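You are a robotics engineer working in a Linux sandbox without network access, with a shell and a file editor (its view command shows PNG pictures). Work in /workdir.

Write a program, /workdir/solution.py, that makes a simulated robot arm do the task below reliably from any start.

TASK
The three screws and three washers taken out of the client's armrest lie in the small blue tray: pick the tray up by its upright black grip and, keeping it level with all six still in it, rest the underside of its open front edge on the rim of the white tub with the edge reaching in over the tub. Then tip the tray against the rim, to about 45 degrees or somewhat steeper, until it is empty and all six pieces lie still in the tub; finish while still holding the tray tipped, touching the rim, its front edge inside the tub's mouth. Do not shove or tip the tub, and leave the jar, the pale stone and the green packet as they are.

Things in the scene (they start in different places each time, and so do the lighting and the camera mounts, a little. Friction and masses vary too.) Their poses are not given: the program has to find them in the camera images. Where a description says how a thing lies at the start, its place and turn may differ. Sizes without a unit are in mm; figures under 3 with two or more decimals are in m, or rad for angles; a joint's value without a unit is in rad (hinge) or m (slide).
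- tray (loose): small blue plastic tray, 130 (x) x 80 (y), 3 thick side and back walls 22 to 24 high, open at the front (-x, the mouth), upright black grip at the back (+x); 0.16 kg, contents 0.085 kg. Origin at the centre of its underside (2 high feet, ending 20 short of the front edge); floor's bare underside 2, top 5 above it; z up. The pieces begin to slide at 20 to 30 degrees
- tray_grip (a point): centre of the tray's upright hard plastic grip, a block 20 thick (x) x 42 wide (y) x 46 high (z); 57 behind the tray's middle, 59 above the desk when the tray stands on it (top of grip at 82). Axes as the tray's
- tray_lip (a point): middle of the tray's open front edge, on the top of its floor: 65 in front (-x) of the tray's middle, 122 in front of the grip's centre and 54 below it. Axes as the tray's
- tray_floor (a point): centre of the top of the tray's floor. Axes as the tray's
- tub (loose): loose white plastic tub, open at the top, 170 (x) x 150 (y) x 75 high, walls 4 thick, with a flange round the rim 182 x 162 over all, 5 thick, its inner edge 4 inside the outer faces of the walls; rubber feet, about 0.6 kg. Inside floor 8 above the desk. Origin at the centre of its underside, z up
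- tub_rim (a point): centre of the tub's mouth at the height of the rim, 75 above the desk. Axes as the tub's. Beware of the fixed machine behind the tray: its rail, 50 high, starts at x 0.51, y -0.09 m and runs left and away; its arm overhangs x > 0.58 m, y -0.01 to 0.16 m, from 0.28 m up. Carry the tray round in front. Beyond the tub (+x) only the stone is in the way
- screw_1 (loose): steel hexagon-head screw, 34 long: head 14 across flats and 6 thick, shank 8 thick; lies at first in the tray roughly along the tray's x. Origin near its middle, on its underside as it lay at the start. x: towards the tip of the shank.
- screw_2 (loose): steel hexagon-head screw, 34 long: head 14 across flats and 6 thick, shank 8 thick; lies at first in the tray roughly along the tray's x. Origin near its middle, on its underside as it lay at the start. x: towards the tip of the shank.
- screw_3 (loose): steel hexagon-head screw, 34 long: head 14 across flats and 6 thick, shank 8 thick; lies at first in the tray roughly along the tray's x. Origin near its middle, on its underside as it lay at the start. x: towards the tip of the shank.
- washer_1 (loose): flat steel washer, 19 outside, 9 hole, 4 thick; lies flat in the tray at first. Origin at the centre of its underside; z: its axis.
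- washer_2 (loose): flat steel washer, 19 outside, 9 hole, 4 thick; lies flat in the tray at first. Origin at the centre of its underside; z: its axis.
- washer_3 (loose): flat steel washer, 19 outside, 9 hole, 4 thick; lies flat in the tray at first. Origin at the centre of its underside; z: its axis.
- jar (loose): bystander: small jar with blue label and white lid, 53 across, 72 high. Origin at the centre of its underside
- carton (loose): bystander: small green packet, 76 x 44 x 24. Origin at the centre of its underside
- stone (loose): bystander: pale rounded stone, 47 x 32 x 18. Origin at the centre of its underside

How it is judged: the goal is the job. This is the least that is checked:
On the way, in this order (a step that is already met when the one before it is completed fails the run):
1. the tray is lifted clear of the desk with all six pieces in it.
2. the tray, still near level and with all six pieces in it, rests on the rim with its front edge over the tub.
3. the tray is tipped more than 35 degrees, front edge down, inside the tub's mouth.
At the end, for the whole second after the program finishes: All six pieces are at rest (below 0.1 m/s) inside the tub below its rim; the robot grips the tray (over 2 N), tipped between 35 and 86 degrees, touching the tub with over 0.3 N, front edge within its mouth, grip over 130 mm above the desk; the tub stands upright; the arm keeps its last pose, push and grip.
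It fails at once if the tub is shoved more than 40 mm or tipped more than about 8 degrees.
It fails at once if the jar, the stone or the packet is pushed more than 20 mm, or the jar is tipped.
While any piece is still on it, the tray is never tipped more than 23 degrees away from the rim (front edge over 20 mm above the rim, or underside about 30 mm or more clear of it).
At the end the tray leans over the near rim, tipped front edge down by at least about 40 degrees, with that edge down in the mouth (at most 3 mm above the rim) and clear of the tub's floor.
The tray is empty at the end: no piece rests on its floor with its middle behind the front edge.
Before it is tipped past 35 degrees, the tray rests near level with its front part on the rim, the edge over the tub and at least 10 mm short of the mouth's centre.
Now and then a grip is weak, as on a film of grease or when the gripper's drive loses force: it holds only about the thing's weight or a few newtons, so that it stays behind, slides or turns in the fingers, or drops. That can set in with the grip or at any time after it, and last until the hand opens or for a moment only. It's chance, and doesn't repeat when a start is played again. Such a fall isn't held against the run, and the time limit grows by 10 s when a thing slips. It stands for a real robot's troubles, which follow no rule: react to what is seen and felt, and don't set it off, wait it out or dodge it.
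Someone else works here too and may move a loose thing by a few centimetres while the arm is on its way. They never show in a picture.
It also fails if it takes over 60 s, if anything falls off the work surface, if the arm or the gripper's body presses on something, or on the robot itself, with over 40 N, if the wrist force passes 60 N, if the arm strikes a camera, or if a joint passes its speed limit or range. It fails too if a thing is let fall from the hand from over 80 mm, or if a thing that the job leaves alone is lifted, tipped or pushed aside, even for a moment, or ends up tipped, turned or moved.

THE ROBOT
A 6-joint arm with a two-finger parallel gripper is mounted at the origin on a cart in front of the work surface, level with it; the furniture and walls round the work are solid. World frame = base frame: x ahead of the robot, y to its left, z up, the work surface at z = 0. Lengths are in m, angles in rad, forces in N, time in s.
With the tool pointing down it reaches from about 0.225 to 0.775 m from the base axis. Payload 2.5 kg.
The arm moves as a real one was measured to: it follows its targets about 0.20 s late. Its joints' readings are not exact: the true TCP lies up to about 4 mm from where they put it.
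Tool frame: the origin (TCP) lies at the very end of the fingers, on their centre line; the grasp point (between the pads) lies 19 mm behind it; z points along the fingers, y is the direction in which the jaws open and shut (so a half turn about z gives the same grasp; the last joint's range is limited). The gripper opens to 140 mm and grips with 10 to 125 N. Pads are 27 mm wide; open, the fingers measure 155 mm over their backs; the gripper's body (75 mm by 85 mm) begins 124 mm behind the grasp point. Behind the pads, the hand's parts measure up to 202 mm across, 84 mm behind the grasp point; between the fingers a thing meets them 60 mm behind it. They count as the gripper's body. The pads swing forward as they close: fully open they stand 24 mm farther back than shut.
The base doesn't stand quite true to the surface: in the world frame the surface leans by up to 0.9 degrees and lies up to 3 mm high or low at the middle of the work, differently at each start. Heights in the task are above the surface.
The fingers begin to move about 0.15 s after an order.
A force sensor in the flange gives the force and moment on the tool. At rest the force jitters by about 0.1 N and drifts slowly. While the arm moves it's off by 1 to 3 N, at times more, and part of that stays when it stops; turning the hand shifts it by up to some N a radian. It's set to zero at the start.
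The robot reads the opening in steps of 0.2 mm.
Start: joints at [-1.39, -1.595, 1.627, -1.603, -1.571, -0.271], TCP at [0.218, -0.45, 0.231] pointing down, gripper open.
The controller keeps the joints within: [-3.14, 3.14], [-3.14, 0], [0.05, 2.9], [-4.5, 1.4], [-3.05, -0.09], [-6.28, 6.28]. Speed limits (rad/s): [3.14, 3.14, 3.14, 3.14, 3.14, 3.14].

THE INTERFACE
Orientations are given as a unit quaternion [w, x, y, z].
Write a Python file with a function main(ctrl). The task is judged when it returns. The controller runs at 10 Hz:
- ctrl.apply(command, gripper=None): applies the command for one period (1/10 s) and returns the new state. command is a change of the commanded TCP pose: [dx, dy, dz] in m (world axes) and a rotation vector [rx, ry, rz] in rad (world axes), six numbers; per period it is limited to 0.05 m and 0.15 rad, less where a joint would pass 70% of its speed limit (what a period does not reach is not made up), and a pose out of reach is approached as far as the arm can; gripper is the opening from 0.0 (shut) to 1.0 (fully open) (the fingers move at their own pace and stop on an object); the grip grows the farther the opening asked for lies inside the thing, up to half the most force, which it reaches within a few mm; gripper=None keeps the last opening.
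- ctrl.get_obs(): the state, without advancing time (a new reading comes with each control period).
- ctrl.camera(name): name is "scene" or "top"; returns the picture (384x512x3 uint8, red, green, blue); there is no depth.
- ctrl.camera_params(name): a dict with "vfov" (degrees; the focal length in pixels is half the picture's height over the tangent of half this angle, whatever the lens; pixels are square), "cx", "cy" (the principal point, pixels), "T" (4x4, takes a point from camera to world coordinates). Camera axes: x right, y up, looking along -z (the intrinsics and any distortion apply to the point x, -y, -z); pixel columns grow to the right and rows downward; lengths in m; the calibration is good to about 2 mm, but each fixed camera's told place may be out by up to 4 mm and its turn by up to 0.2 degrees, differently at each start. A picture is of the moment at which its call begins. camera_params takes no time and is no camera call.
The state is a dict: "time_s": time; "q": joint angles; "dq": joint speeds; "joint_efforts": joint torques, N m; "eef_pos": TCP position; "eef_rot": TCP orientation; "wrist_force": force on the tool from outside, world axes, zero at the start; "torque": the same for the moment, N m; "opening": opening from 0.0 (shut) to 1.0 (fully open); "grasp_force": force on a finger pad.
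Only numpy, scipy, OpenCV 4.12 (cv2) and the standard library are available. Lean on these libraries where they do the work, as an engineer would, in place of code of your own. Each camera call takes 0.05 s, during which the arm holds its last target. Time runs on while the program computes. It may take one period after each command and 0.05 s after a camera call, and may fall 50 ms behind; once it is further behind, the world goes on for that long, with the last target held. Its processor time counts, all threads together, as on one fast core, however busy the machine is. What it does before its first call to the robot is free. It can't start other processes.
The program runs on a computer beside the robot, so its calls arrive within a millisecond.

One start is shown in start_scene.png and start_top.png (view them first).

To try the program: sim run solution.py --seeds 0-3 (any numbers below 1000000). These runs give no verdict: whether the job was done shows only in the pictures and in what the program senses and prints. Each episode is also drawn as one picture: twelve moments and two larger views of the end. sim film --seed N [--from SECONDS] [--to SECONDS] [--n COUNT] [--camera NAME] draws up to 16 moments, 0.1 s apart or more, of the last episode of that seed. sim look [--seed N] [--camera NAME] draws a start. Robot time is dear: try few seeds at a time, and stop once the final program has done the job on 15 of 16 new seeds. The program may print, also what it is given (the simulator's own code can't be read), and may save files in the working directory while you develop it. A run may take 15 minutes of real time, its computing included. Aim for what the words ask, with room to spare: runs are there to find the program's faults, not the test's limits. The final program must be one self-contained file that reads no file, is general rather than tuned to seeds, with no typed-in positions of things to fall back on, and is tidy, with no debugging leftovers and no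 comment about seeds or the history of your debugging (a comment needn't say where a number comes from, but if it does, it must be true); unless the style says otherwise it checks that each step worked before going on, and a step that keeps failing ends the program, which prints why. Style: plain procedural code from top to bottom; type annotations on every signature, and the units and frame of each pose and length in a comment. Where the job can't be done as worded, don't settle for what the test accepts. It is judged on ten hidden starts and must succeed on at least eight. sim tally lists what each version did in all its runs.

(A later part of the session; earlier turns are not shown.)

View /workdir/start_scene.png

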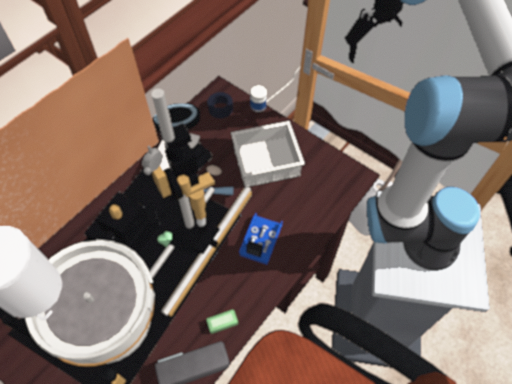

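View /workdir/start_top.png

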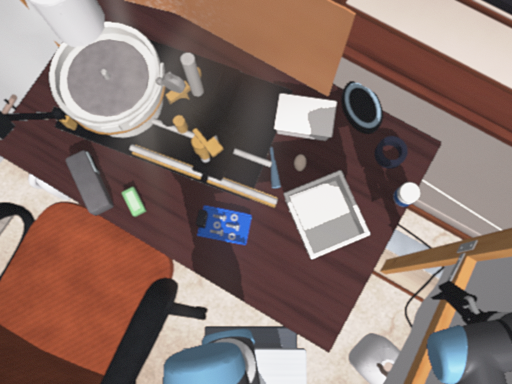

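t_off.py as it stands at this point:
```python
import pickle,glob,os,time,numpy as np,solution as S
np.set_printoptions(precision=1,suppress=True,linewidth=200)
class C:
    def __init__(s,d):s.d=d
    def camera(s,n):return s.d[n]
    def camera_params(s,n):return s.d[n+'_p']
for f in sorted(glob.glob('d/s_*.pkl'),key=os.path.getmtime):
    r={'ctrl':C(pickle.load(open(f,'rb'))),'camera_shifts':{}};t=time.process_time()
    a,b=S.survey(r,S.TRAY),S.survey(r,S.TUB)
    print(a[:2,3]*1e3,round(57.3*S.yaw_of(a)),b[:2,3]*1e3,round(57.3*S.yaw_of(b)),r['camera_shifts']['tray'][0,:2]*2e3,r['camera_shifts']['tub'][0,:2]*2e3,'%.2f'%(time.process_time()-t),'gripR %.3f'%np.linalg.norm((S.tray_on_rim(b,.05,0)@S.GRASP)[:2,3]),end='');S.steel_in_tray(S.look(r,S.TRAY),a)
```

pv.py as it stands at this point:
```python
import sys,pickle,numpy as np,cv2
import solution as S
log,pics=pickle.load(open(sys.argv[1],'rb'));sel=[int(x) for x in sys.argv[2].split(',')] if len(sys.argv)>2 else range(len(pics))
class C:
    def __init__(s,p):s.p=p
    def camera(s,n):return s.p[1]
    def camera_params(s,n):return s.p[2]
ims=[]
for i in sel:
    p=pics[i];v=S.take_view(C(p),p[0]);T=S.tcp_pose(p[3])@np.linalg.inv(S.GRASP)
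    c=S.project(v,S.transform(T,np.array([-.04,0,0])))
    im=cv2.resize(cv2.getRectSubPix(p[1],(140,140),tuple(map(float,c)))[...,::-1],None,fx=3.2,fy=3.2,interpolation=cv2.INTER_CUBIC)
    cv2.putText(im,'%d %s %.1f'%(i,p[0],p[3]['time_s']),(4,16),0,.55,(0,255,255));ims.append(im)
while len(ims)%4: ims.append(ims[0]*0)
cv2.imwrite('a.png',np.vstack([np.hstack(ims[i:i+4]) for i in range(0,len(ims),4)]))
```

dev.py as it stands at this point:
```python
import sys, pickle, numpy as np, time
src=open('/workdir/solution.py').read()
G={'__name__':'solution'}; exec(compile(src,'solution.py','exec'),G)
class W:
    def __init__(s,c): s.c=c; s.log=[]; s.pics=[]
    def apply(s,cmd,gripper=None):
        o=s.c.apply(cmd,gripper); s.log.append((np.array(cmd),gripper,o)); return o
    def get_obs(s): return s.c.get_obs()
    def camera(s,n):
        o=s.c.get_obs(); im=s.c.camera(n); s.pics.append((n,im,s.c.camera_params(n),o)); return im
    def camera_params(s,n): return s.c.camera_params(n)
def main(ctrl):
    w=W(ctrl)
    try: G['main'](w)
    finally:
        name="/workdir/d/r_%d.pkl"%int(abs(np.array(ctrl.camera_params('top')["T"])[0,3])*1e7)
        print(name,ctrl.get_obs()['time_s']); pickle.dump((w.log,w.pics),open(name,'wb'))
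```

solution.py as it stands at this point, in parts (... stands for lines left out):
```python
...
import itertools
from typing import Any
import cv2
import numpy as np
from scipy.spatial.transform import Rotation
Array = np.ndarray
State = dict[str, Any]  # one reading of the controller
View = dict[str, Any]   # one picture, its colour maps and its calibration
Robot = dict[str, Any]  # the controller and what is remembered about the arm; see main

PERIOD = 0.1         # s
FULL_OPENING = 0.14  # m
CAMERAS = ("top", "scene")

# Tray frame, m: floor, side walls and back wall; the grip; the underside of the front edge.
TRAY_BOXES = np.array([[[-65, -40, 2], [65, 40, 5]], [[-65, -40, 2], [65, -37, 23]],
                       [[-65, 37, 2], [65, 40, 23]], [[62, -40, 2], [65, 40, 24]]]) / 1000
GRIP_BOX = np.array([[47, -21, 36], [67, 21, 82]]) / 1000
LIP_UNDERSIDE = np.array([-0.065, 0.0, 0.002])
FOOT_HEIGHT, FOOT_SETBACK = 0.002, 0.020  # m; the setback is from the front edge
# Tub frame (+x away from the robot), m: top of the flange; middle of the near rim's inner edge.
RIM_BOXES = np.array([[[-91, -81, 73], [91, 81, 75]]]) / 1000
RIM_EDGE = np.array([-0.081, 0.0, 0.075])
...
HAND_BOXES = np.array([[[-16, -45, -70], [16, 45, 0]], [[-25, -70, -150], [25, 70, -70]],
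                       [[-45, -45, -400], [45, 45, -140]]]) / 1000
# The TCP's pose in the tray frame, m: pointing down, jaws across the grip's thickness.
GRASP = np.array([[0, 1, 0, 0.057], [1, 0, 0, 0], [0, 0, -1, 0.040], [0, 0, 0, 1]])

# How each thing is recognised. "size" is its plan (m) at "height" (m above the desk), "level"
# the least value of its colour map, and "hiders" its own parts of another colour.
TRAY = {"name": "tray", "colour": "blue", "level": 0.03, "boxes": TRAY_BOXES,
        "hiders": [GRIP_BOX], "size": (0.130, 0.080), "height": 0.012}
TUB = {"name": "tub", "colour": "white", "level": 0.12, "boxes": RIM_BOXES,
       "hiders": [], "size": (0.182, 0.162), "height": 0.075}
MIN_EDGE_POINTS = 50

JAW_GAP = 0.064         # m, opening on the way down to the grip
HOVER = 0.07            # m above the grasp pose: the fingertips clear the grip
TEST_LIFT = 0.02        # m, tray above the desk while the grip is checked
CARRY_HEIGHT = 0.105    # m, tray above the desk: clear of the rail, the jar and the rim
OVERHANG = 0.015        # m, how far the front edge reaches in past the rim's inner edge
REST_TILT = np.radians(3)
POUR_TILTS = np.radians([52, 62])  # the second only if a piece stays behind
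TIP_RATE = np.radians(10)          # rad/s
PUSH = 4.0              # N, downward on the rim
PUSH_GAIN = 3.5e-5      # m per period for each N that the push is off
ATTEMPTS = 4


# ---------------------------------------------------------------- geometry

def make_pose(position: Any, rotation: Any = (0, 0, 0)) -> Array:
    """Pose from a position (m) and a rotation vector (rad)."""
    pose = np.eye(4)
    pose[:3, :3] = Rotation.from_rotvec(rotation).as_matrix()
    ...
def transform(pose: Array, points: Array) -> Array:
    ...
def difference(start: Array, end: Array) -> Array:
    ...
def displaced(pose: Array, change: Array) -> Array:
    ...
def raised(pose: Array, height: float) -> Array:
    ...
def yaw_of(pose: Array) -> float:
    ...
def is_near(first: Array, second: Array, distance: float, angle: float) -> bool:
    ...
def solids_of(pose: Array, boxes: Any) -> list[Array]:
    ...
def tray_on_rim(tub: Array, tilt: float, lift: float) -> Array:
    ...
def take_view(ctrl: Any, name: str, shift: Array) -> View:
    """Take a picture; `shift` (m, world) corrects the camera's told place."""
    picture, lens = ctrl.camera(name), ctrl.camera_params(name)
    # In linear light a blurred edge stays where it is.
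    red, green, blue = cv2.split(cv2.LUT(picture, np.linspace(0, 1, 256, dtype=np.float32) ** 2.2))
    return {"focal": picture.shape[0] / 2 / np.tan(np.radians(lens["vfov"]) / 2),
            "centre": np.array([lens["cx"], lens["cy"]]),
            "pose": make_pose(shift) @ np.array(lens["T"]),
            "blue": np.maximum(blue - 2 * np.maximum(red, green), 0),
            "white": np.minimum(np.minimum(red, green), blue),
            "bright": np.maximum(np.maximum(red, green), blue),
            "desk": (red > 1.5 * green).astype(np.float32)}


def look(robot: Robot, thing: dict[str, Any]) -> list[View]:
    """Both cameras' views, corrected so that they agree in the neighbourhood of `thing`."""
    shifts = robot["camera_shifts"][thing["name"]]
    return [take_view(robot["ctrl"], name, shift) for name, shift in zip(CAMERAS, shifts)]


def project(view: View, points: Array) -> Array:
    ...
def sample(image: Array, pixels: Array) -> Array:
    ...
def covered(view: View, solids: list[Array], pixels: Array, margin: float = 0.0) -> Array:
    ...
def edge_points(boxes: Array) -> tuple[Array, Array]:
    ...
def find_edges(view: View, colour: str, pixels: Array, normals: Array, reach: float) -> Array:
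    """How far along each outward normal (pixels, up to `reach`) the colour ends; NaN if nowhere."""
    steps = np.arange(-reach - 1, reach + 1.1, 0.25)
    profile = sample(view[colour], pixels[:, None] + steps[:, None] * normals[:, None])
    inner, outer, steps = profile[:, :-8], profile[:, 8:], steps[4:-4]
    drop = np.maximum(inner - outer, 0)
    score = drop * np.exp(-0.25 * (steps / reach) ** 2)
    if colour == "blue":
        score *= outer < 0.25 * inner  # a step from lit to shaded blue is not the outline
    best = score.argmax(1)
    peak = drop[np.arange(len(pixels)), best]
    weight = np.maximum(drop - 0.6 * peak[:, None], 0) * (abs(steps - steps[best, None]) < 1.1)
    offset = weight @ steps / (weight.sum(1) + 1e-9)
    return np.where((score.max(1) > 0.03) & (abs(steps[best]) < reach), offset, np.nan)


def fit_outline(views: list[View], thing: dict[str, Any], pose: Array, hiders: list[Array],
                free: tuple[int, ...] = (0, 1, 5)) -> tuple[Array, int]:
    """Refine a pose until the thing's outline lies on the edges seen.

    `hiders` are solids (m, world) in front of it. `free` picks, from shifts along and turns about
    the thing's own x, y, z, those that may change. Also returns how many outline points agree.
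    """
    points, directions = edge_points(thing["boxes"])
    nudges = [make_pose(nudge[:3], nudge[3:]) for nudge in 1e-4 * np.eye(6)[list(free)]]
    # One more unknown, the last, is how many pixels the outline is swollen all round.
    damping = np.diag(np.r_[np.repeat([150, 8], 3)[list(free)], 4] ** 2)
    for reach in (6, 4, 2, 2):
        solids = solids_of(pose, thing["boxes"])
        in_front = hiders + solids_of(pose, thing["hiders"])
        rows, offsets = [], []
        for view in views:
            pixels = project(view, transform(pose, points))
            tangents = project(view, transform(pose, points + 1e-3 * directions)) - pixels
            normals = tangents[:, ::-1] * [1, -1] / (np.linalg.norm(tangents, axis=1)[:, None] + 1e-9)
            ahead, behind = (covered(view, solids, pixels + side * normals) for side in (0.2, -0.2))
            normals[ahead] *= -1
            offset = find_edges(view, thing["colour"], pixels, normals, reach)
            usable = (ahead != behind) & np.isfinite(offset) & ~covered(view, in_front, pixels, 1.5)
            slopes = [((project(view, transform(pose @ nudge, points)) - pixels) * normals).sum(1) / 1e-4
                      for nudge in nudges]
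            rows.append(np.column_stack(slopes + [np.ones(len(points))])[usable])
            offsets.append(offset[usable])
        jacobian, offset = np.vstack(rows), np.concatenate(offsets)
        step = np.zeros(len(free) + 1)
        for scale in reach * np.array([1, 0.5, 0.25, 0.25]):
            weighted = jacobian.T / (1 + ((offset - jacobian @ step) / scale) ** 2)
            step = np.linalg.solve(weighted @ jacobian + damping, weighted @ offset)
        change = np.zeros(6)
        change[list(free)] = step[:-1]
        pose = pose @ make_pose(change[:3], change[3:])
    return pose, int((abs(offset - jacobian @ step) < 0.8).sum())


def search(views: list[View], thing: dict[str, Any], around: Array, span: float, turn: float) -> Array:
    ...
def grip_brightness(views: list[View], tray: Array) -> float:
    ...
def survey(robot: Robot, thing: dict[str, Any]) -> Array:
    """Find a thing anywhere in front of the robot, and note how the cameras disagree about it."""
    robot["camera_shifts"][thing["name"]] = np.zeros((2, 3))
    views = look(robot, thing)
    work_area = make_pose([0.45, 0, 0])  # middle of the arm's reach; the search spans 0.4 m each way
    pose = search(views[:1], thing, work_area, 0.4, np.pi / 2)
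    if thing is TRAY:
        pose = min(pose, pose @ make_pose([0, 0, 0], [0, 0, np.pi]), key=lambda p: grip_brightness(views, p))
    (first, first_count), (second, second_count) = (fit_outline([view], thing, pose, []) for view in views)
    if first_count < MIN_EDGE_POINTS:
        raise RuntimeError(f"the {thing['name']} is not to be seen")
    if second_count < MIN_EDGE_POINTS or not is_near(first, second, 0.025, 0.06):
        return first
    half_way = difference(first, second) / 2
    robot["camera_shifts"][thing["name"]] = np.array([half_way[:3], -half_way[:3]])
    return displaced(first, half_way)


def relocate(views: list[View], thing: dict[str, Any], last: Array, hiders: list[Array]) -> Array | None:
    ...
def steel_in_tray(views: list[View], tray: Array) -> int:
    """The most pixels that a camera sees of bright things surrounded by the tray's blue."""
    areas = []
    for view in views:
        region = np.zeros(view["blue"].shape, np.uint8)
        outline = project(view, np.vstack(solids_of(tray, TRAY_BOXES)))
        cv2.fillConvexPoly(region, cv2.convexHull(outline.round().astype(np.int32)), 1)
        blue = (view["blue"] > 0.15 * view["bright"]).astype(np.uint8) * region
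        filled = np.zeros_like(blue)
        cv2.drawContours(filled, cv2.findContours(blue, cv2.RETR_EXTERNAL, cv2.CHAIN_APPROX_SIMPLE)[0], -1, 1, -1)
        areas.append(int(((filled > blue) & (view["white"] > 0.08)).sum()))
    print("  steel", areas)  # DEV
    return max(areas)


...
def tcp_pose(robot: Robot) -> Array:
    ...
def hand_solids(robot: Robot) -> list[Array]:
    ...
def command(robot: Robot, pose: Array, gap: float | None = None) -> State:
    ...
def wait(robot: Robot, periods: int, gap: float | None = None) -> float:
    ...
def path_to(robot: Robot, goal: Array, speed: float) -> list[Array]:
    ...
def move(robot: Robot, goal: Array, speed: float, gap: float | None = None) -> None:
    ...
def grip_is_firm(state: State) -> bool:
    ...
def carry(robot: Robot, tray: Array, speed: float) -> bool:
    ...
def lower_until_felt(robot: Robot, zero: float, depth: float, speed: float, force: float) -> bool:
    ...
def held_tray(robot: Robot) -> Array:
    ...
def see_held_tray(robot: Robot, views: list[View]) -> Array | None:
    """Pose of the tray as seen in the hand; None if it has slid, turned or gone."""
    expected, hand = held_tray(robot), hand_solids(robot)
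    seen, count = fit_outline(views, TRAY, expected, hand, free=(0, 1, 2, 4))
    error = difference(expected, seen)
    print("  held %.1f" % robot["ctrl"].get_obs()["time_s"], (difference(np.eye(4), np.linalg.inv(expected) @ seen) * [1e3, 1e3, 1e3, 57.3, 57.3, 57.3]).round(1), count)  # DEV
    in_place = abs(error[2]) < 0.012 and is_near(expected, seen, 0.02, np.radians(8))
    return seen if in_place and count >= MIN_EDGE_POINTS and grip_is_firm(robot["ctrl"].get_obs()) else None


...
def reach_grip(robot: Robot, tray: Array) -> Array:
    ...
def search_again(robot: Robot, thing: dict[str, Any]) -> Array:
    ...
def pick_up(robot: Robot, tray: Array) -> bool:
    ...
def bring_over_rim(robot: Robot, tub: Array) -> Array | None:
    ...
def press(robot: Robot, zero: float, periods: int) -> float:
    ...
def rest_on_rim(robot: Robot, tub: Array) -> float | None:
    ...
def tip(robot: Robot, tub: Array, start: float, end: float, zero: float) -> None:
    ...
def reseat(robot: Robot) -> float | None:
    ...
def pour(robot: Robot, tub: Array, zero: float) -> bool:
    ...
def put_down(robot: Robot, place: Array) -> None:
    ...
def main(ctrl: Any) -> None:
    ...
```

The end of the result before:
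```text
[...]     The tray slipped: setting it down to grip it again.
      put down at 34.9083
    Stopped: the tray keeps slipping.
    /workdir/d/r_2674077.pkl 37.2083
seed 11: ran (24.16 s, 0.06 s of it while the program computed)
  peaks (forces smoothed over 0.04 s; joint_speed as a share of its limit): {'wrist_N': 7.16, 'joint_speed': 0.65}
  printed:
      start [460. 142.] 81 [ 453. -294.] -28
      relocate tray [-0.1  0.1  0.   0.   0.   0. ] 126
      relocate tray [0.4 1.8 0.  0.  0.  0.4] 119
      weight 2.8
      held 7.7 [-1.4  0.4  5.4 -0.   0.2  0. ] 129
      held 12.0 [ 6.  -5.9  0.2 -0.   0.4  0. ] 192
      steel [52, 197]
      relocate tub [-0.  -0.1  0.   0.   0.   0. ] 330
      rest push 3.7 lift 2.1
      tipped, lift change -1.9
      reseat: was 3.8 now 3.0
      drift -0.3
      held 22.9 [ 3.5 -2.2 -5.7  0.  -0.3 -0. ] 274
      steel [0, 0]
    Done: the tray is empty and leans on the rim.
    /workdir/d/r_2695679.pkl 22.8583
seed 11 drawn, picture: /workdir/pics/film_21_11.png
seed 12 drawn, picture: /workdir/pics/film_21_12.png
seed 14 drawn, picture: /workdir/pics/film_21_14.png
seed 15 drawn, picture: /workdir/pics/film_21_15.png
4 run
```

```bash
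cd /workdir; cat > pv.py <<'E'
import sys,pickle,numpy as np,cv2
import solution as S
class C:
    def __init__(s,p):s.p=p
    def camera(s,n):return s.p[1]
    def camera_params(s,n):return s.p[2]
def tcp(o): return S.make_pose(o['eef_pos'],S.Rotation.from_quat(o['eef_rot'],scalar_first=True).as_rotvec())
if __name__=="__main__":
  ims=[]
  for arg in sys.argv[1:]:
    f,sel=arg.split(':');log,pics=pickle.load(open(f,'rb'))
    for i in ([int(x) for x in sel.split(',')] if sel else range(len(pics))):
        p=pics[i];v=S.take_view(C(p),p[0],np.zeros(3));T=tcp(p[3])@np.linalg.inv(S.GRASP)
        c=S.project(v,S.transform(T,np.array([-.03,0,0])))
        im=cv2.resize(cv2.getRectSubPix(p[1],(112,112),tuple(map(float,c)))[...,::-1],None,fx=4,fy=4,interpolation=cv2.INTER_CUBIC)
        cv2.putText(im,'%d %s %.1f'%(i,p[0],p[3]['time_s']),(4,16),0,.55,(0,255,255));ims.append(im)
  while len(ims)%4: ims.append(ims[0]*0)
  cv2.imwrite('a.png',np.vstack([np.hstack(ims[i:i+4]) for i in range(0,len(ims),4)]))
E
python3 pv.py d/r_2674077.pkl:8,9,22,23 d/r_2695679.pkl:8,9,10,11,12,13 d/r_2661069.pkl:8,9,10,11,12,13
```

View /workdir/a.png

View /workdir/pics/film_21_15.png

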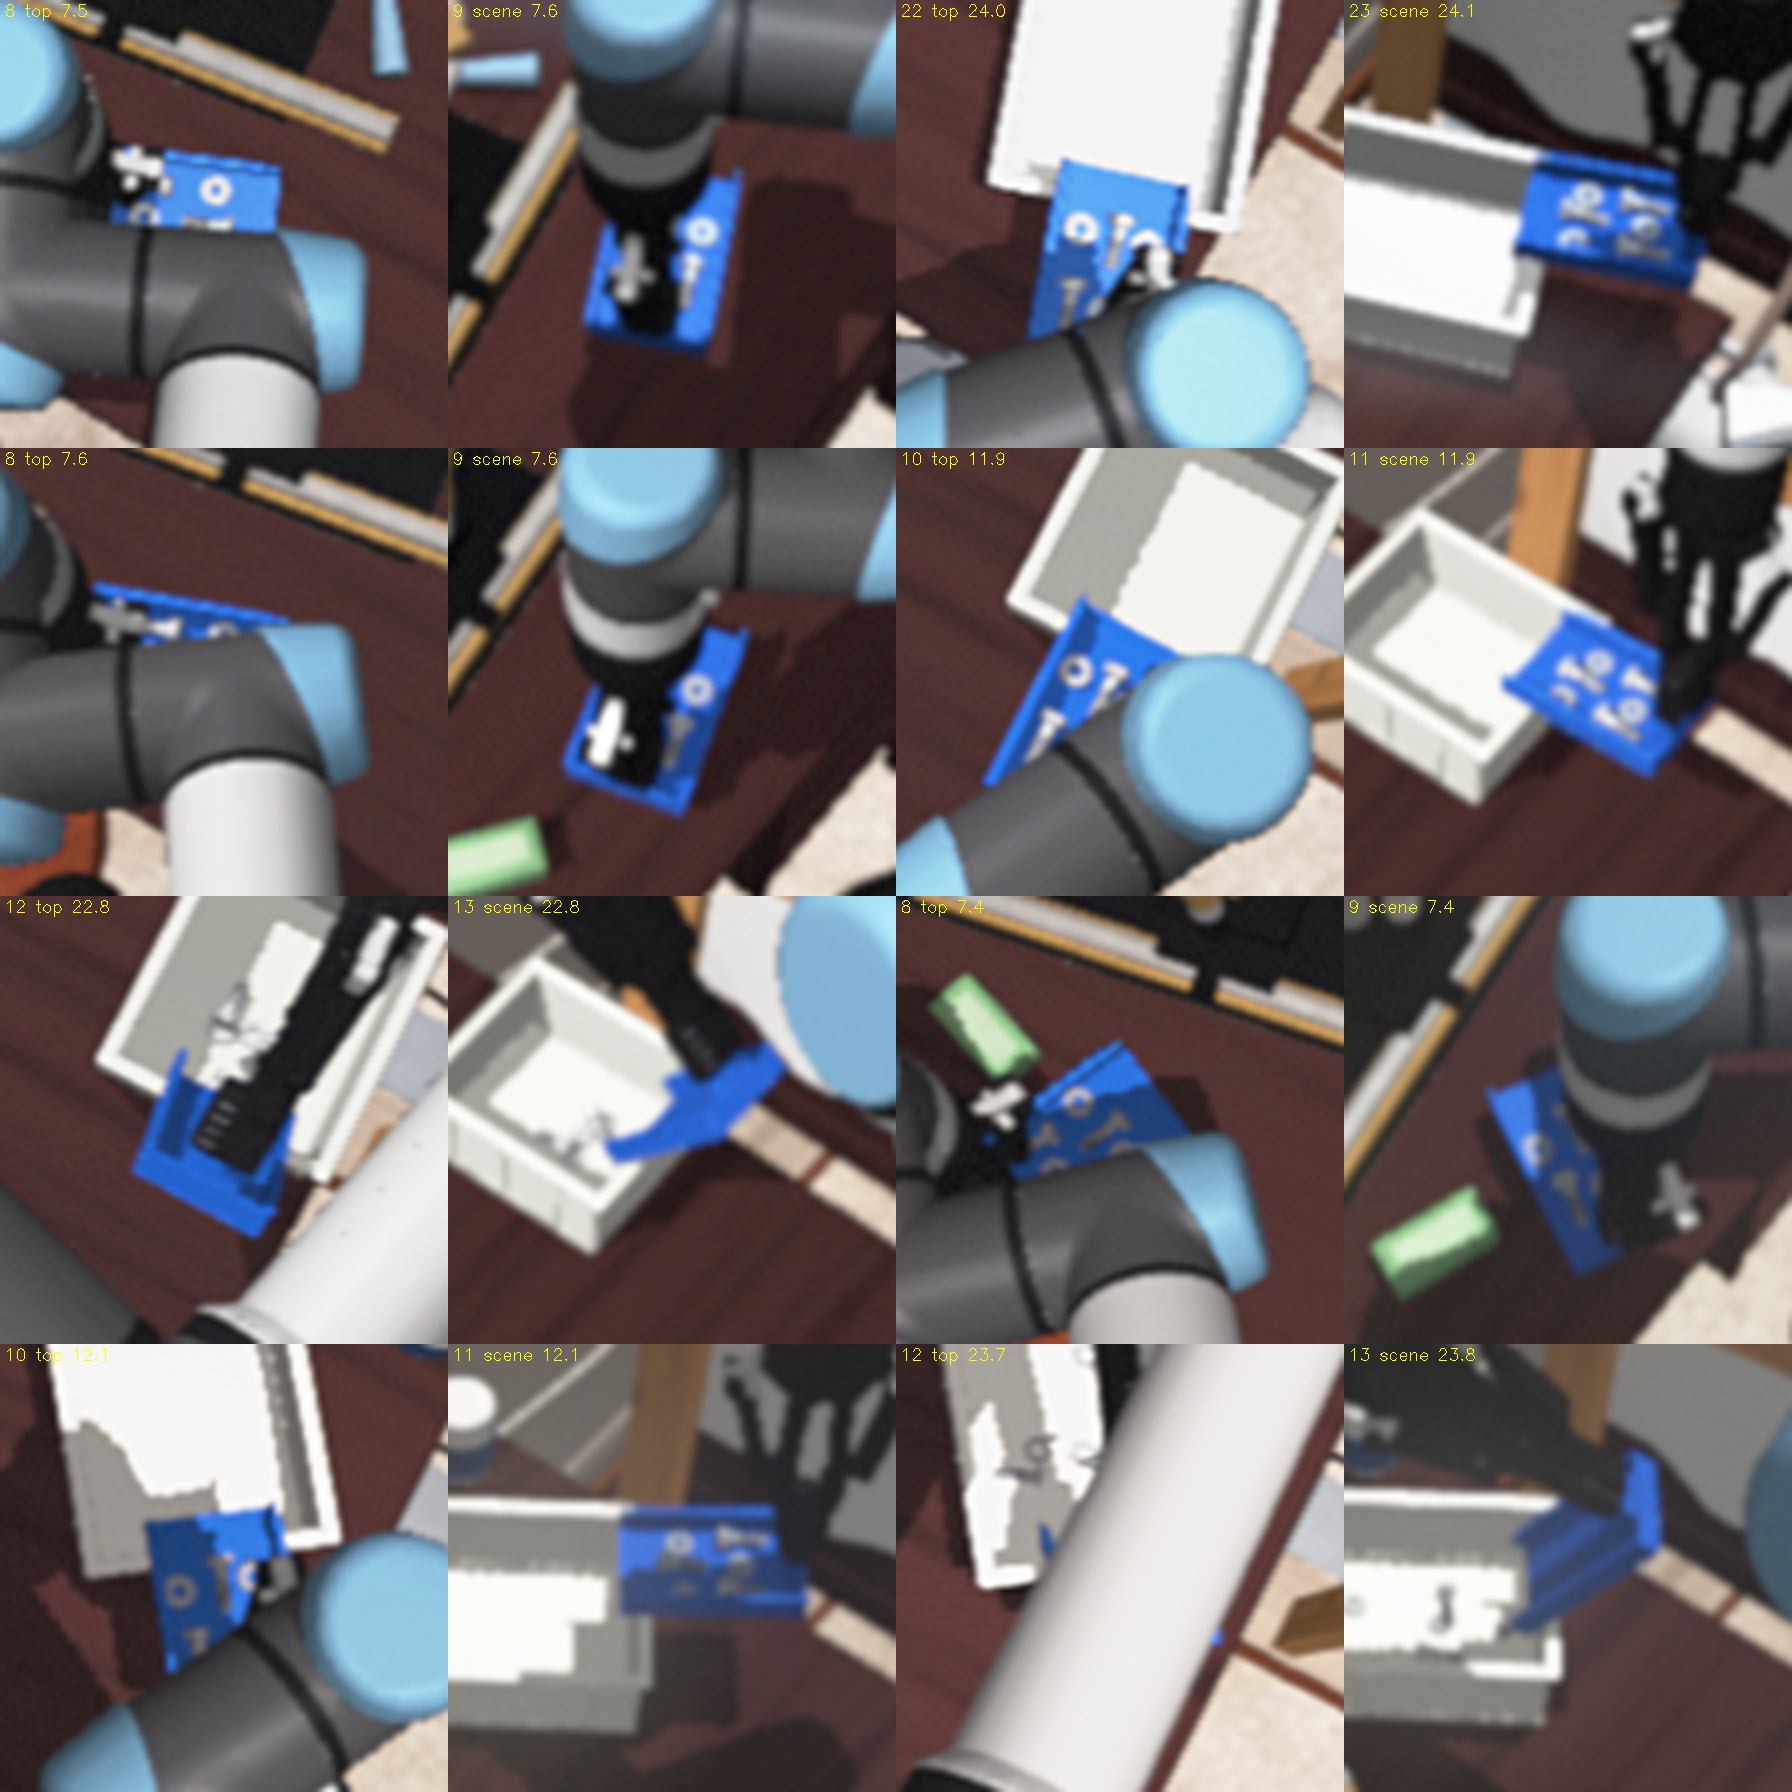

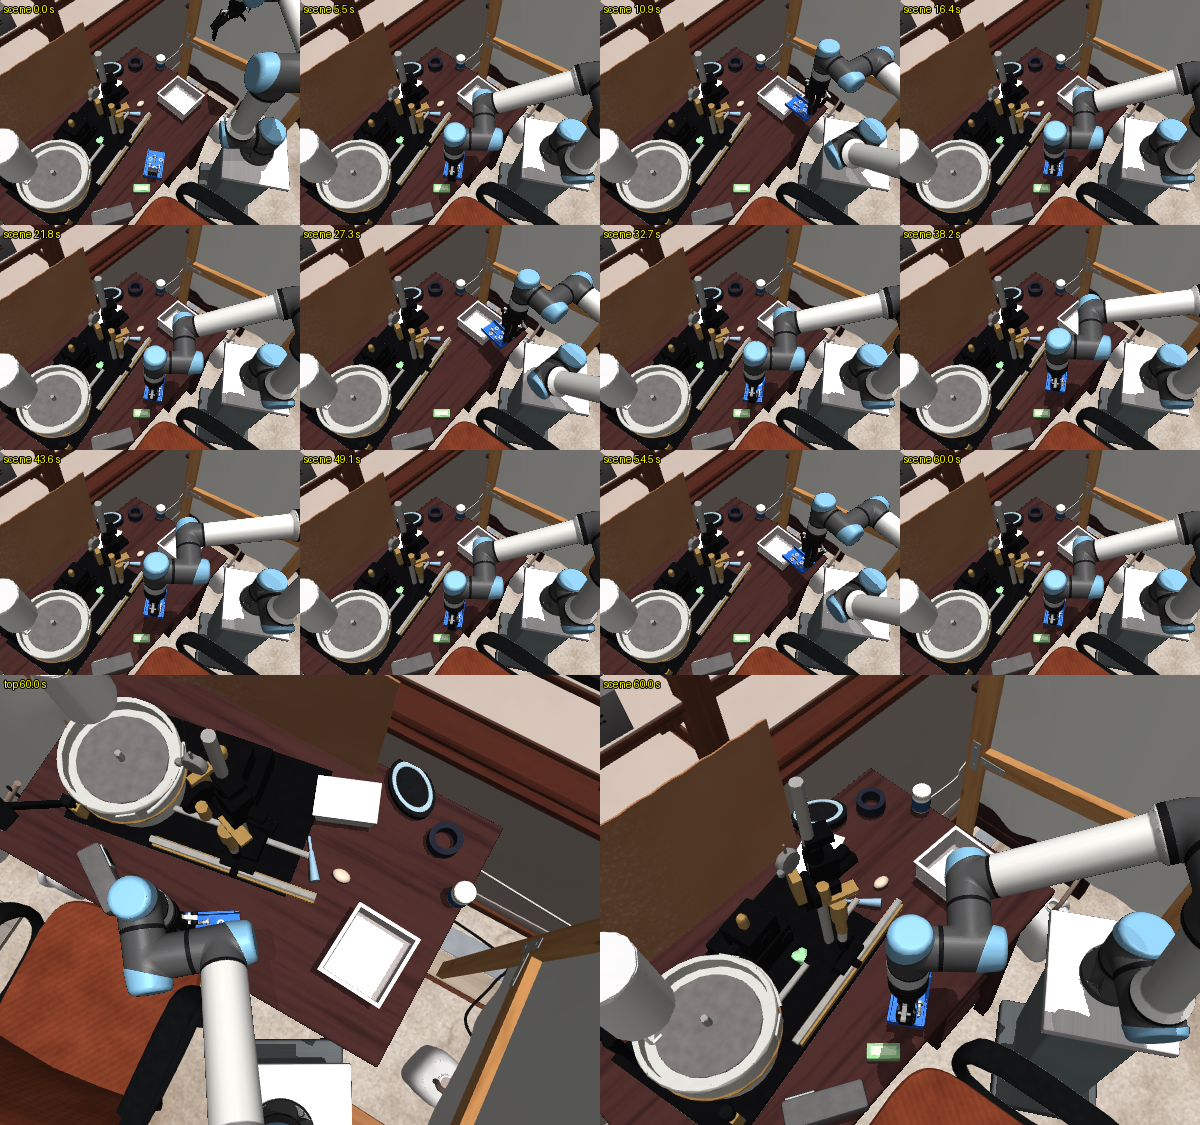

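```bash
cd /workdir; python3 - <<'E'
s=open('solution.py').read()
s=s.replace('''# Tray frame, m: floor, side walls and back wall; the grip; the underside of the front edge.''','''# Tray frame, m: floor, side walls, back wall and stem; the grip; the underside of the front edge.''')
s=s.replace('''[[-65, -40, 2], [65, -37, 23]],
                       [[-65, 37, 2], [65, 40, 23]], [[62, -40, 2], [65, 40, 24]]]) / 1000''','''[[-65, -40, 2], [65, -37, 24]],
                       [[-65, 37, 2], [65, 40, 24]], [[62, -40, 2], [65, 40, 24]],
                       [[60, -19, 2], [67, 19, 36]]]) / 1000''')
s=s.replace('''"blue": np.maximum(blue - 2 * np.maximum(red, green), 0),''','''"blue": np.clip((picture[..., 2] - picture[..., 1].astype(np.float32) - 15) / 255, 0, 0.22),''')
s=s.replace('"level": 0.03','"level": 0.14')
s=s.replace('''    if colour == "blue":
        score *= outer < 0.25 * inner  # a step from lit to shaded blue is not the outline
''','')
s=s.replace("score.max(1) > 0.03","score.max(1) > 0.08").replace("free=(0, 1, 2, 4)","free=(0, 1, 2)")
s=s.replace('''(view["blue"] > 0.15 * view["bright"])''','''(view["blue"] > 0.1)''')
s=s.replace("    return pose, int((abs(offset - jacobian @ step) < 0.8).sum())","    LAST[:] = [step[-1], len(offset)]  # DEV\n    return pose, int((abs(offset - jacobian @ step) < 0.8).sum())").replace("ATTEMPTS = 4\n","ATTEMPTS = 4\nLAST = []  # DEV\n")
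open('solution.py','w').write(s)
E
cat > t_rep.py <<'E'
import sys,pickle,glob,numpy as np,cv2,solution as S
from pv import tcp
np.set_printoptions(precision=1,suppress=True,linewidth=200)
class C:
    def __init__(s,p):s.p=p;s.i=0
    def camera(s,n):return s.p[s.i+(n=='scene')][1]
    def camera_params(s,n):return s.p[s.i+(n=='scene')][2]
    def get_obs(s):return s.p[s.i][3]
ims=[]
for f in sys.argv[1:]:
    log,pics=pickle.load(open(f,'rb'));c=C(pics);r={'ctrl':c,'camera_shifts':{}}
    a,b=S.survey(r,S.TRAY),S.survey(r,S.TUB);print(f)
    for i in range(2,len(pics),2):
        c.i=i
        if pics[i][3]['grasp_force']<1 or pics[i+1][0]!='scene':continue
        v=S.look(r,S.TUB if pics[i][3]['eef_pos'][1]<-.05 else S.TRAY);e=S.held_tray(r);h=S.hand_solids(r)
        p,n=S.fit_outline(v,S.TRAY,e,h,(0,1,2));print('%.1f'%pics[i][3]['time_s'],(np.linalg.inv(e)@p)[:3,3]*1e3,n,np.array(S.LAST),end=' | ')
        for w in v:
            p1,n=S.fit_outline([w],S.TRAY,e,h,(0,1));print((np.linalg.inv(e)@p1)[:2,3]*1e3,n,np.array(S.LAST),end=' ')
        print()
E
OMP_NUM_THREADS=1 python3 t_off.py; python3 t_rep.py d/r_*.pkl
```

```text
[454.3  63.4] 88 [ 407.4 -162. ] 20 [ 3.6 -4.4] [ 6.4 -1. ] 0.33 gripR 0.323  steel [197, 165]
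[452.2 131.7] 122 [ 563.7 -242.2] -7 [-9.7 -2.9] [-9.2  2. ] 0.34 gripR 0.438  steel [231, 201]
[452.3  25.3] 71 [ 420.2 -237.4] -13 [-4.1  5.5] [-2.8 10.7] 0.33 gripR 0.309  steel [207, 148]
[468.9 162.5] 73 [ 455.2 -211.8] 17 [2.5 0.7] [3.2 4. ] 0.34 gripR 0.384  steel [198, 128]
[447.5 168.4] 72 [ 546.5 -260.9] -20 [ 2.8 -4.2] [6.2 0.7] 0.32 gripR 0.421  steel [198, 132]
[465.3 167.3] 99 [ 449.4 -256.9] -13 [ 5.  -5.4] [ 4.5 -6. ] 0.33 gripR 0.344  steel [194, 159]
[460.   88.5] 95 [ 411.  -160.5] 7 [ 5.7 -2.6] [ 2.5 -0.9] 0.33 gripR 0.292  steel [202, 156]
[440.9 105.5] 119 [ 554.3 -252.4] -3 [-3.5 -2.6] [-4.7  3.3] 0.34 gripR 0.441  steel [202, 118]
[461.7  61.2] 85 [ 441.9 -162. ] 3 [ 4.7 -3.1] [ 6.  -0.1] 0.34 gripR 0.308  steel [214, 101]
[481.  133.2] 116 [ 507.3 -270.1] 7 [-6.5  0.5] [-6.4  3.8] 0.30 gripR 0.437  steel [214, 185]
[452.2 148.4] 107 [ 525.4 -215.9] 2 [ 0.1 -1.9] [-0.1  1.3] 0.31 gripR 0.405  steel [167, 197]
[459.7 142. ] 80 [ 453.2 -294.4] -28 [1.5 1.6] [2.4 0.6] 0.33 gripR 0.356  steel [232, 190]
[467.5  60.9] 84 [ 382.2 -231.3] -10 [-1.9 -7.4] [ 0.6 -5. ] 0.33 gripR 0.281  steel [219, 172]
[437.  186.6] 60 [ 402.6 -208.4] -20 [-5.4 -2.8] [-4.  -0.2] 0.33 gripR 0.270  steel [225, 234]
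[485.8 197.5] 127 [ 485.1 -230.5] 7 [ 3.8 -2.9] [ 3.5 -0.7] 0.32 gripR 0.392  steel [197, 137]
[453.6 162.1] 92 [ 390.1 -196.1] -33 [-3.8 -3.1] [-1.2  4. ] 0.34 gripR 0.253  steel [226, 305]
d/r_2661069.pkl
7.4 [ 1.3 -0.6  1.5] 173 [  0.1 176. ] | [ 0.5 -2.2] 60 [-0.1 66. ] [ 1.2 -0.5] 113 [  0.1 113. ] 
12.1 [-0.9 -4.  -0.5] 192 [ -0.1 217. ] | [ 0.2 -3.8] 103 [  0. 111.] [-2.1 -4.1] 85 [-0.1 98. ] 
23.7 [ 2.  -1.7  0.6] 66 [-0.2 66. ] | [ 5.5 -2.3] 17 [ 0. 17.] [ 1.4 -0.8] 52 [-0.2 53. ] 
d/r_2674077.pkl
7.5 [-3.   1.6  3.2] 142 [  0.4 149. ] | [-4.  -1.3] 38 [ 0. 42.] [-2.7  2.7] 102 [ -0. 111.] 
13.7 [-3.  2.  4.] 142 [  0.4 149. ] | [-4.  -1.1] 36 [ 0. 42.] [-2.8  3. ] 102 [ -0. 111.] 
19.8 [-2.6  2.3  3.6] 140 [  0.4 149. ] | [-3.7 -0.7] 36 [ 0. 41.] [-2.6  3.3] 99 [  0. 111.] 
24.0 [ 2.9 -2.5  3.2] 224 [ -0.1 273. ] | [ 3.7 -1.8] 129 [  0.1 131. ] [ 0.2 -0.4] 99 [ -0.2 144. ] 
34.8 [-2.9  2.6  4.2] 140 [  0.4 148. ] | [-3.9 -0.6] 36 [ 0. 41.] [-3.   3.6] 101 [ -0. 109.] 
d/r_2695679.pkl
7.6 [-0.1  1.   7.5] 130 [  0.5 130. ] | [ 0.9 -2.2] 20 [ 0. 20.] [-0.9  1.9] 108 [  0. 109.] 
11.9 [ 6.1 -6.  -1.4] 190 [ -0.2 224. ] | [ 5.7 -5.9] 97 [ -0.1 111. ] [ 7.2 -6.8] 87 [ -0.2 112. ] 
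22.8 [ 2.6 -2.4 -6.3] 271 [  0.2 283. ] | [12.1 -3.6] 143 [  0.2 151. ] [ 21.  -15.5] 123 [ -0.1 129. ] 
d/r_2980294.pkl
6.3 [-1.  -0.5 -2.2] 259 [  0.3 268. ] | [-1.  -0.2] 144 [  0.3 154. ] [ 0.1 -1.5] 113 [  0.1 113. ] 
7.5 [-1.1 -0.7 -2.9] 256 [  0.4 267. ] | [-1.2 -0.2] 143 [  0.3 154. ] [ 0.3 -1.8] 112 [  0.1 113. ] 
11.6 [ 5.1 -5.5  6.7] 171 [ -0.2 196. ] | [ 4.4 -4.3] 68 [ 0. 82.] [ 4.  -0.5] 104 [ -0.1 112. ] 
16.4 [ 4.9 -5.7  6.9] 168 [ -0.2 196. ] | [ 4.  -4.6] 66 [ 0. 82.] [ 3.9 -0.8] 97 [ -0.1 112. ] 
23.5 [ 2.5 -1.9  3.1] 195 [ -0.1 208. ] | [-3.  -1.1] 89 [-0. 92.] [-2.6  2.3] 106 [ -0.1 117. ]
```

```bash
cd /workdir; python3 - <<'E'
s=open('dev.py').read()
s=s.replace("s.log.append((np.array(cmd),gripper,o)); return o","s.log.append((np.array(cmd),gripper,o))\n        if o['time_s']>LIMIT: raise KeyError('dev time limit')\n        return o").replace("class W","LIMIT=58\nclass W")
open('dev.py','w').write(s)
E
sim run dev.py --seeds 15,12,1,2,3,4 | grep -v drawn
```

```text
seed 15: ran (25.58 s, 0.28 s of it while the program computed)
  peaks (forces smoothed over 0.04 s; joint_speed as a share of its limit): {'wrist_N': 6.39, 'joint_speed': 0.69}
  printed:
      start [454. 162.] 92 [ 390. -196.] -33
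      relocate tray [0.6 1.1 0.  0.  0.  1.2] 82
      relocate tray [ 0.7  0.3  0.   0.   0.  -0.2] 61
      weight 2.3
      held 7.5 [ 0.4 -1.1 -0.6  0.  -0.   0. ] 54
      held 11.5 [ 7.2 -8.5  9.9  0.  -0.  -0. ] 137
      steel [51, 147]
      relocate tub [ 0.1 -0.1  0.   0.   0.   0.1] 394
      rest push 3.8 lift -4.5
      tipped, lift change -3.7
      reseat: was 3.5 now 4.4
      drift -1.0
      held 24.3 [10.3 -7.9  4.2 -0.   0.   0. ] 264
      steel [0, 0]
    Done: the tray is empty and leans on the rim.
    /workdir/d/r_2742491.pkl 24.2833
seed 12: ran (25.45 s, 0.35 s of it while the program computed)
  peaks (forces smoothed over 0.04 s; joint_speed as a share of its limit): {'wrist_N': 8.68, 'joint_speed': 0.61}
  printed:
      start [467.  61.] 84 [ 382. -231.] -10
      relocate tray [-0.9 -0.6  0.   0.   0.  -0.1] 148
      relocate tray [-1.3 -0.7  0.   0.   0.  -0.2] 136
      weight 3.3
      held 7.8 [-2.9  1.1  3.4 -0.   0.   0. ] 140
      held 12.0 [ 2.  -3.9  2.9  0.   0.   0. ] 211
      steel [99, 196]
      relocate tub [ 0.1 -0.   0.   0.   0.  -0. ] 470
      rest push 3.6 lift 0.8
      tipped, lift change -2.0
      reseat: was 0.2 now 3.8
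      drift 2.1
      held 24.1 [ 3.4 -0.1  1.2 -0.   0.  -0. ] 189
      steel [0, 0]
    Done: the tray is empty and leans on the rim.
    /workdir/d/r_2674077.pkl 24.15
seed 1: ran (26.35 s, 0.15 s of it while the program computed)
  peaks (forces smoothed over 0.04 s; joint_speed as a share of its limit): {'wrist_N': 7.09, 'joint_speed': 0.63}
  printed:
      start [454.  63.] 88 [ 407. -162.] 20
      relocate tray [ 8.8 -0.8  0.   0.   0.   5.2] 132
      relocate tray [-8.6  0.9  0.   0.   0.  -7.1] 164
      relocate tray [ 0.2 -0.1  0.   0.   0.   0.4] 158
      relocate tray [ 5.3 -2.9  0.   0.   0.   3.5] 96
      weight 2.7
      held 9.2 [-2.4 -5.7 -0.5 -0.  -0.   0. ] 95
      held 13.4 [-1.  -6.9  3.2  0.   0.   0. ] 201
      steel [156, 162]
      relocate tub [ 0.1  0.   0.   0.   0.  -0.1] 462
      rest push 3.2 lift 1.2
      tipped, lift change -2.5
      reseat: was 4.1 now 4.2
      drift -1.7
      held 25.1 [-1.1 -2.5  1.6 -0.  -0.   0. ] 103
      steel [0, 0]
    Done: the tray is empty and leans on the rim.
    /workdir/d/r_3168878.pkl 25.05
seed 2: ran (23.75 s, 0.15 s of it while the program computed)
  peaks (forces smoothed over 0.04 s; joint_speed as a share of its limit): {'wrist_N': 8.44, 'joint_speed': 0.57}
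  printed:
      start [452.  25.] 71 [ 420. -237.] -13
      relocate tray [-0.4  0.6  0.   0.   0.   0.1] 152
      relocate tray [-0.4  0.7  0.   0.   0.   0. ] 144
      weight 3.0
      held 8.0 [ 2.7  0.1 -3.1  0.   0.  -0. ] 143
      held 11.8 [  2.6 -10.2  -0.2  -0.    0.   -0. ] 242
      steel [45, 136]
      relocate tub [ 0.  -0.   0.   0.   0.  -0.1] 455
      rest push 3.6 lift 2.6
      tipped, lift change -2.4
      reseat: was 4.4 now 2.9
      drift -0.9
      held 22.4 [ 1.9 -8.  -3.4 -0.  -0.  -0. ] 189
      steel [0, 0]
    Done: the tray is empty and leans on the rim.
    /workdir/d/r_2807717.pkl 22.45
seed 3: ran (26.08 s, 0.18 s of it while the program computed)
  peaks (forces smoothed over 0.04 s; joint_speed as a share of its limit): {'wrist_N': 4.82, 'joint_speed': 0.64}
  printed:
      start [469. 162.] 73 [ 455. -212.] 17
      relocate tray [ 0.4  2.3  0.   0.   0.  -0.3] 110
      relocate tray [ 0.8  2.2  0.   0.   0.  -0.3] 106
      weight 3.1
      held 7.9 [-3.2 -0.9 -5.2  0.   0.  -0. ] 107
      held 12.7 [ 0.8  0.1  5.1  0.   0.  -0. ] 197
      steel [55, 58]
      relocate tub [ 0. -0.  0.  0.  0. -0.] 477
      rest push 3.6 lift -2.5
      tipped, lift change -3.2
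      reseat: was 2.5 now 2.5
      drift -0.6
      held 24.8 [4.6 3.7 3.2 0.  0.  0. ] 120
      steel [0, 0]
    Done: the tray is empty and leans on the rim.
    /workdir/d/r_2793210.pkl 24.7833
seed 4: stopped at 58.03 s: the program stopped with an error, or used up its computing time (58.03 s, 0.13 s of it while the program computed)
  peaks (forces smoothed over 0.04 s; joint_speed as a share of its limit): {'wrist_N': 6.98, 'joint_speed': 0.69}
  printed:
    Traceback (most recent call last):
      File "/workdir/dev.py", line 17, in main
        try: G['main'](w)
             ~~~~~~~~~^^^
      File "solution.py", line 542, in main
        aim = bring_over_rim(robot, tub)
      File "solution.py", line 434, in bring_over_rim
        if not carry(robot, tray_on_rim(aim, REST_TILT, clearance), 0.18):
               ~~~~~^^^^^^^^^^^^^^^^^^^^^^^^^^^^^^^^^^^^^^^^^^^^^^^^^^^^^
      File "solution.py", line 358, in carry
        return all(grip_is_firm(command(robot, pose)) for pose in path_to(robot, tray @ GRASP, speed))
      File "solution.py", line 358, in <genexpr>
        return all(grip_is_firm(command(robot, pose)) for pose in path_to(robot, tray @ GRASP, speed))
                                ~~~~~~~^^^^^^^^^^^^^
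      File "solution.py", line 325, in command
        state = robot["ctrl"].apply(difference(robot["target"], pose), None if gap is None else gap / FULL_OPENING)
      File "/workdir/dev.py", line 9, in apply
        if o['time_s']>LIMIT: raise KeyError('dev time limit')
                              ^^^^^^^^^^^^^^^^^^^^^^^^^^^^^^^^
    KeyError: 'dev time limit'
      start [465. 167.] 99 [ 449. -257.] -13
      relocate tray [ 0.9 -1.3  0.   0.   0.   1.3] 101
      relocate tray [ 0.9 -1.2  0.   0.   0.   1.3] 75
      weight 2.5
      held 7.3 [-3.7 -0.9  2.1  0.   0.  -0. ] 71
      held 11.8 [ 5.9 -6.1 17.5 -0.   0.   0. ] 239
    The tray slipped: setting it down to grip it again.
      put down at 11.8333
      relocate tray [ 2.4 -7.2  0.   0.   0.   1.8] 98
      relocate tray [-0.3  0.2  0.   0.   0.  -0.2] 108
      relocate tray [-0.2  0.2  0.   0.   0.  -0.1] 78
      weight 2.5
      held 23.6 [-3.8 -1.6  0.   0.   0.  -0. ] 80
      held 28.1 [ 5.7 -6.5 17.3 -0.  -0.   0. ] 241
    The tray slipped: setting it down to grip it again.
      put down at 28.1333
      relocate tray [ 2.1 -6.5  0.   0.   0.   1.3] 107
      relocate tray [-0.   0.1  0.   0.   0.  -0.1] 114
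      relocate tray [ 0.5 -0.   0.   0.   0.   0.2] 84
      weight 3.2
      held 39.8 [-3.7 -2.1  1.5 -0.  -0.   0. ] 84
      held 44.2 [ 5.7 -7.1 17.4  0.  -0.  -0. ] 240
    The tray slipped: setting it down to grip it again.
      put down at 44.2333
      relocate tray [ 2.  -6.1  0.   0.   0.   0.7] 125
      relocate tray [ 0.6 -0.1  0.   0.   0.   0.7] 103
      relocate tray [ 0.9 -0.1  0.   0.   0.   0.6] 82
      weight 2.6
      held 55.9 [-4.  -2.4  5.3  0.   0.   0. ] 148
    /workdir/d/r_3137238.pkl 58.0333
6 run
```

```bash
cd /workdir; python3 pv.py d/r_3168878.pkl:4,5,6,7,10,11 d/r_2742491.pkl:4,5,6,7,10,11,12,13 d/r_3137238.pkl:10,11
```

View /workdir/a.png

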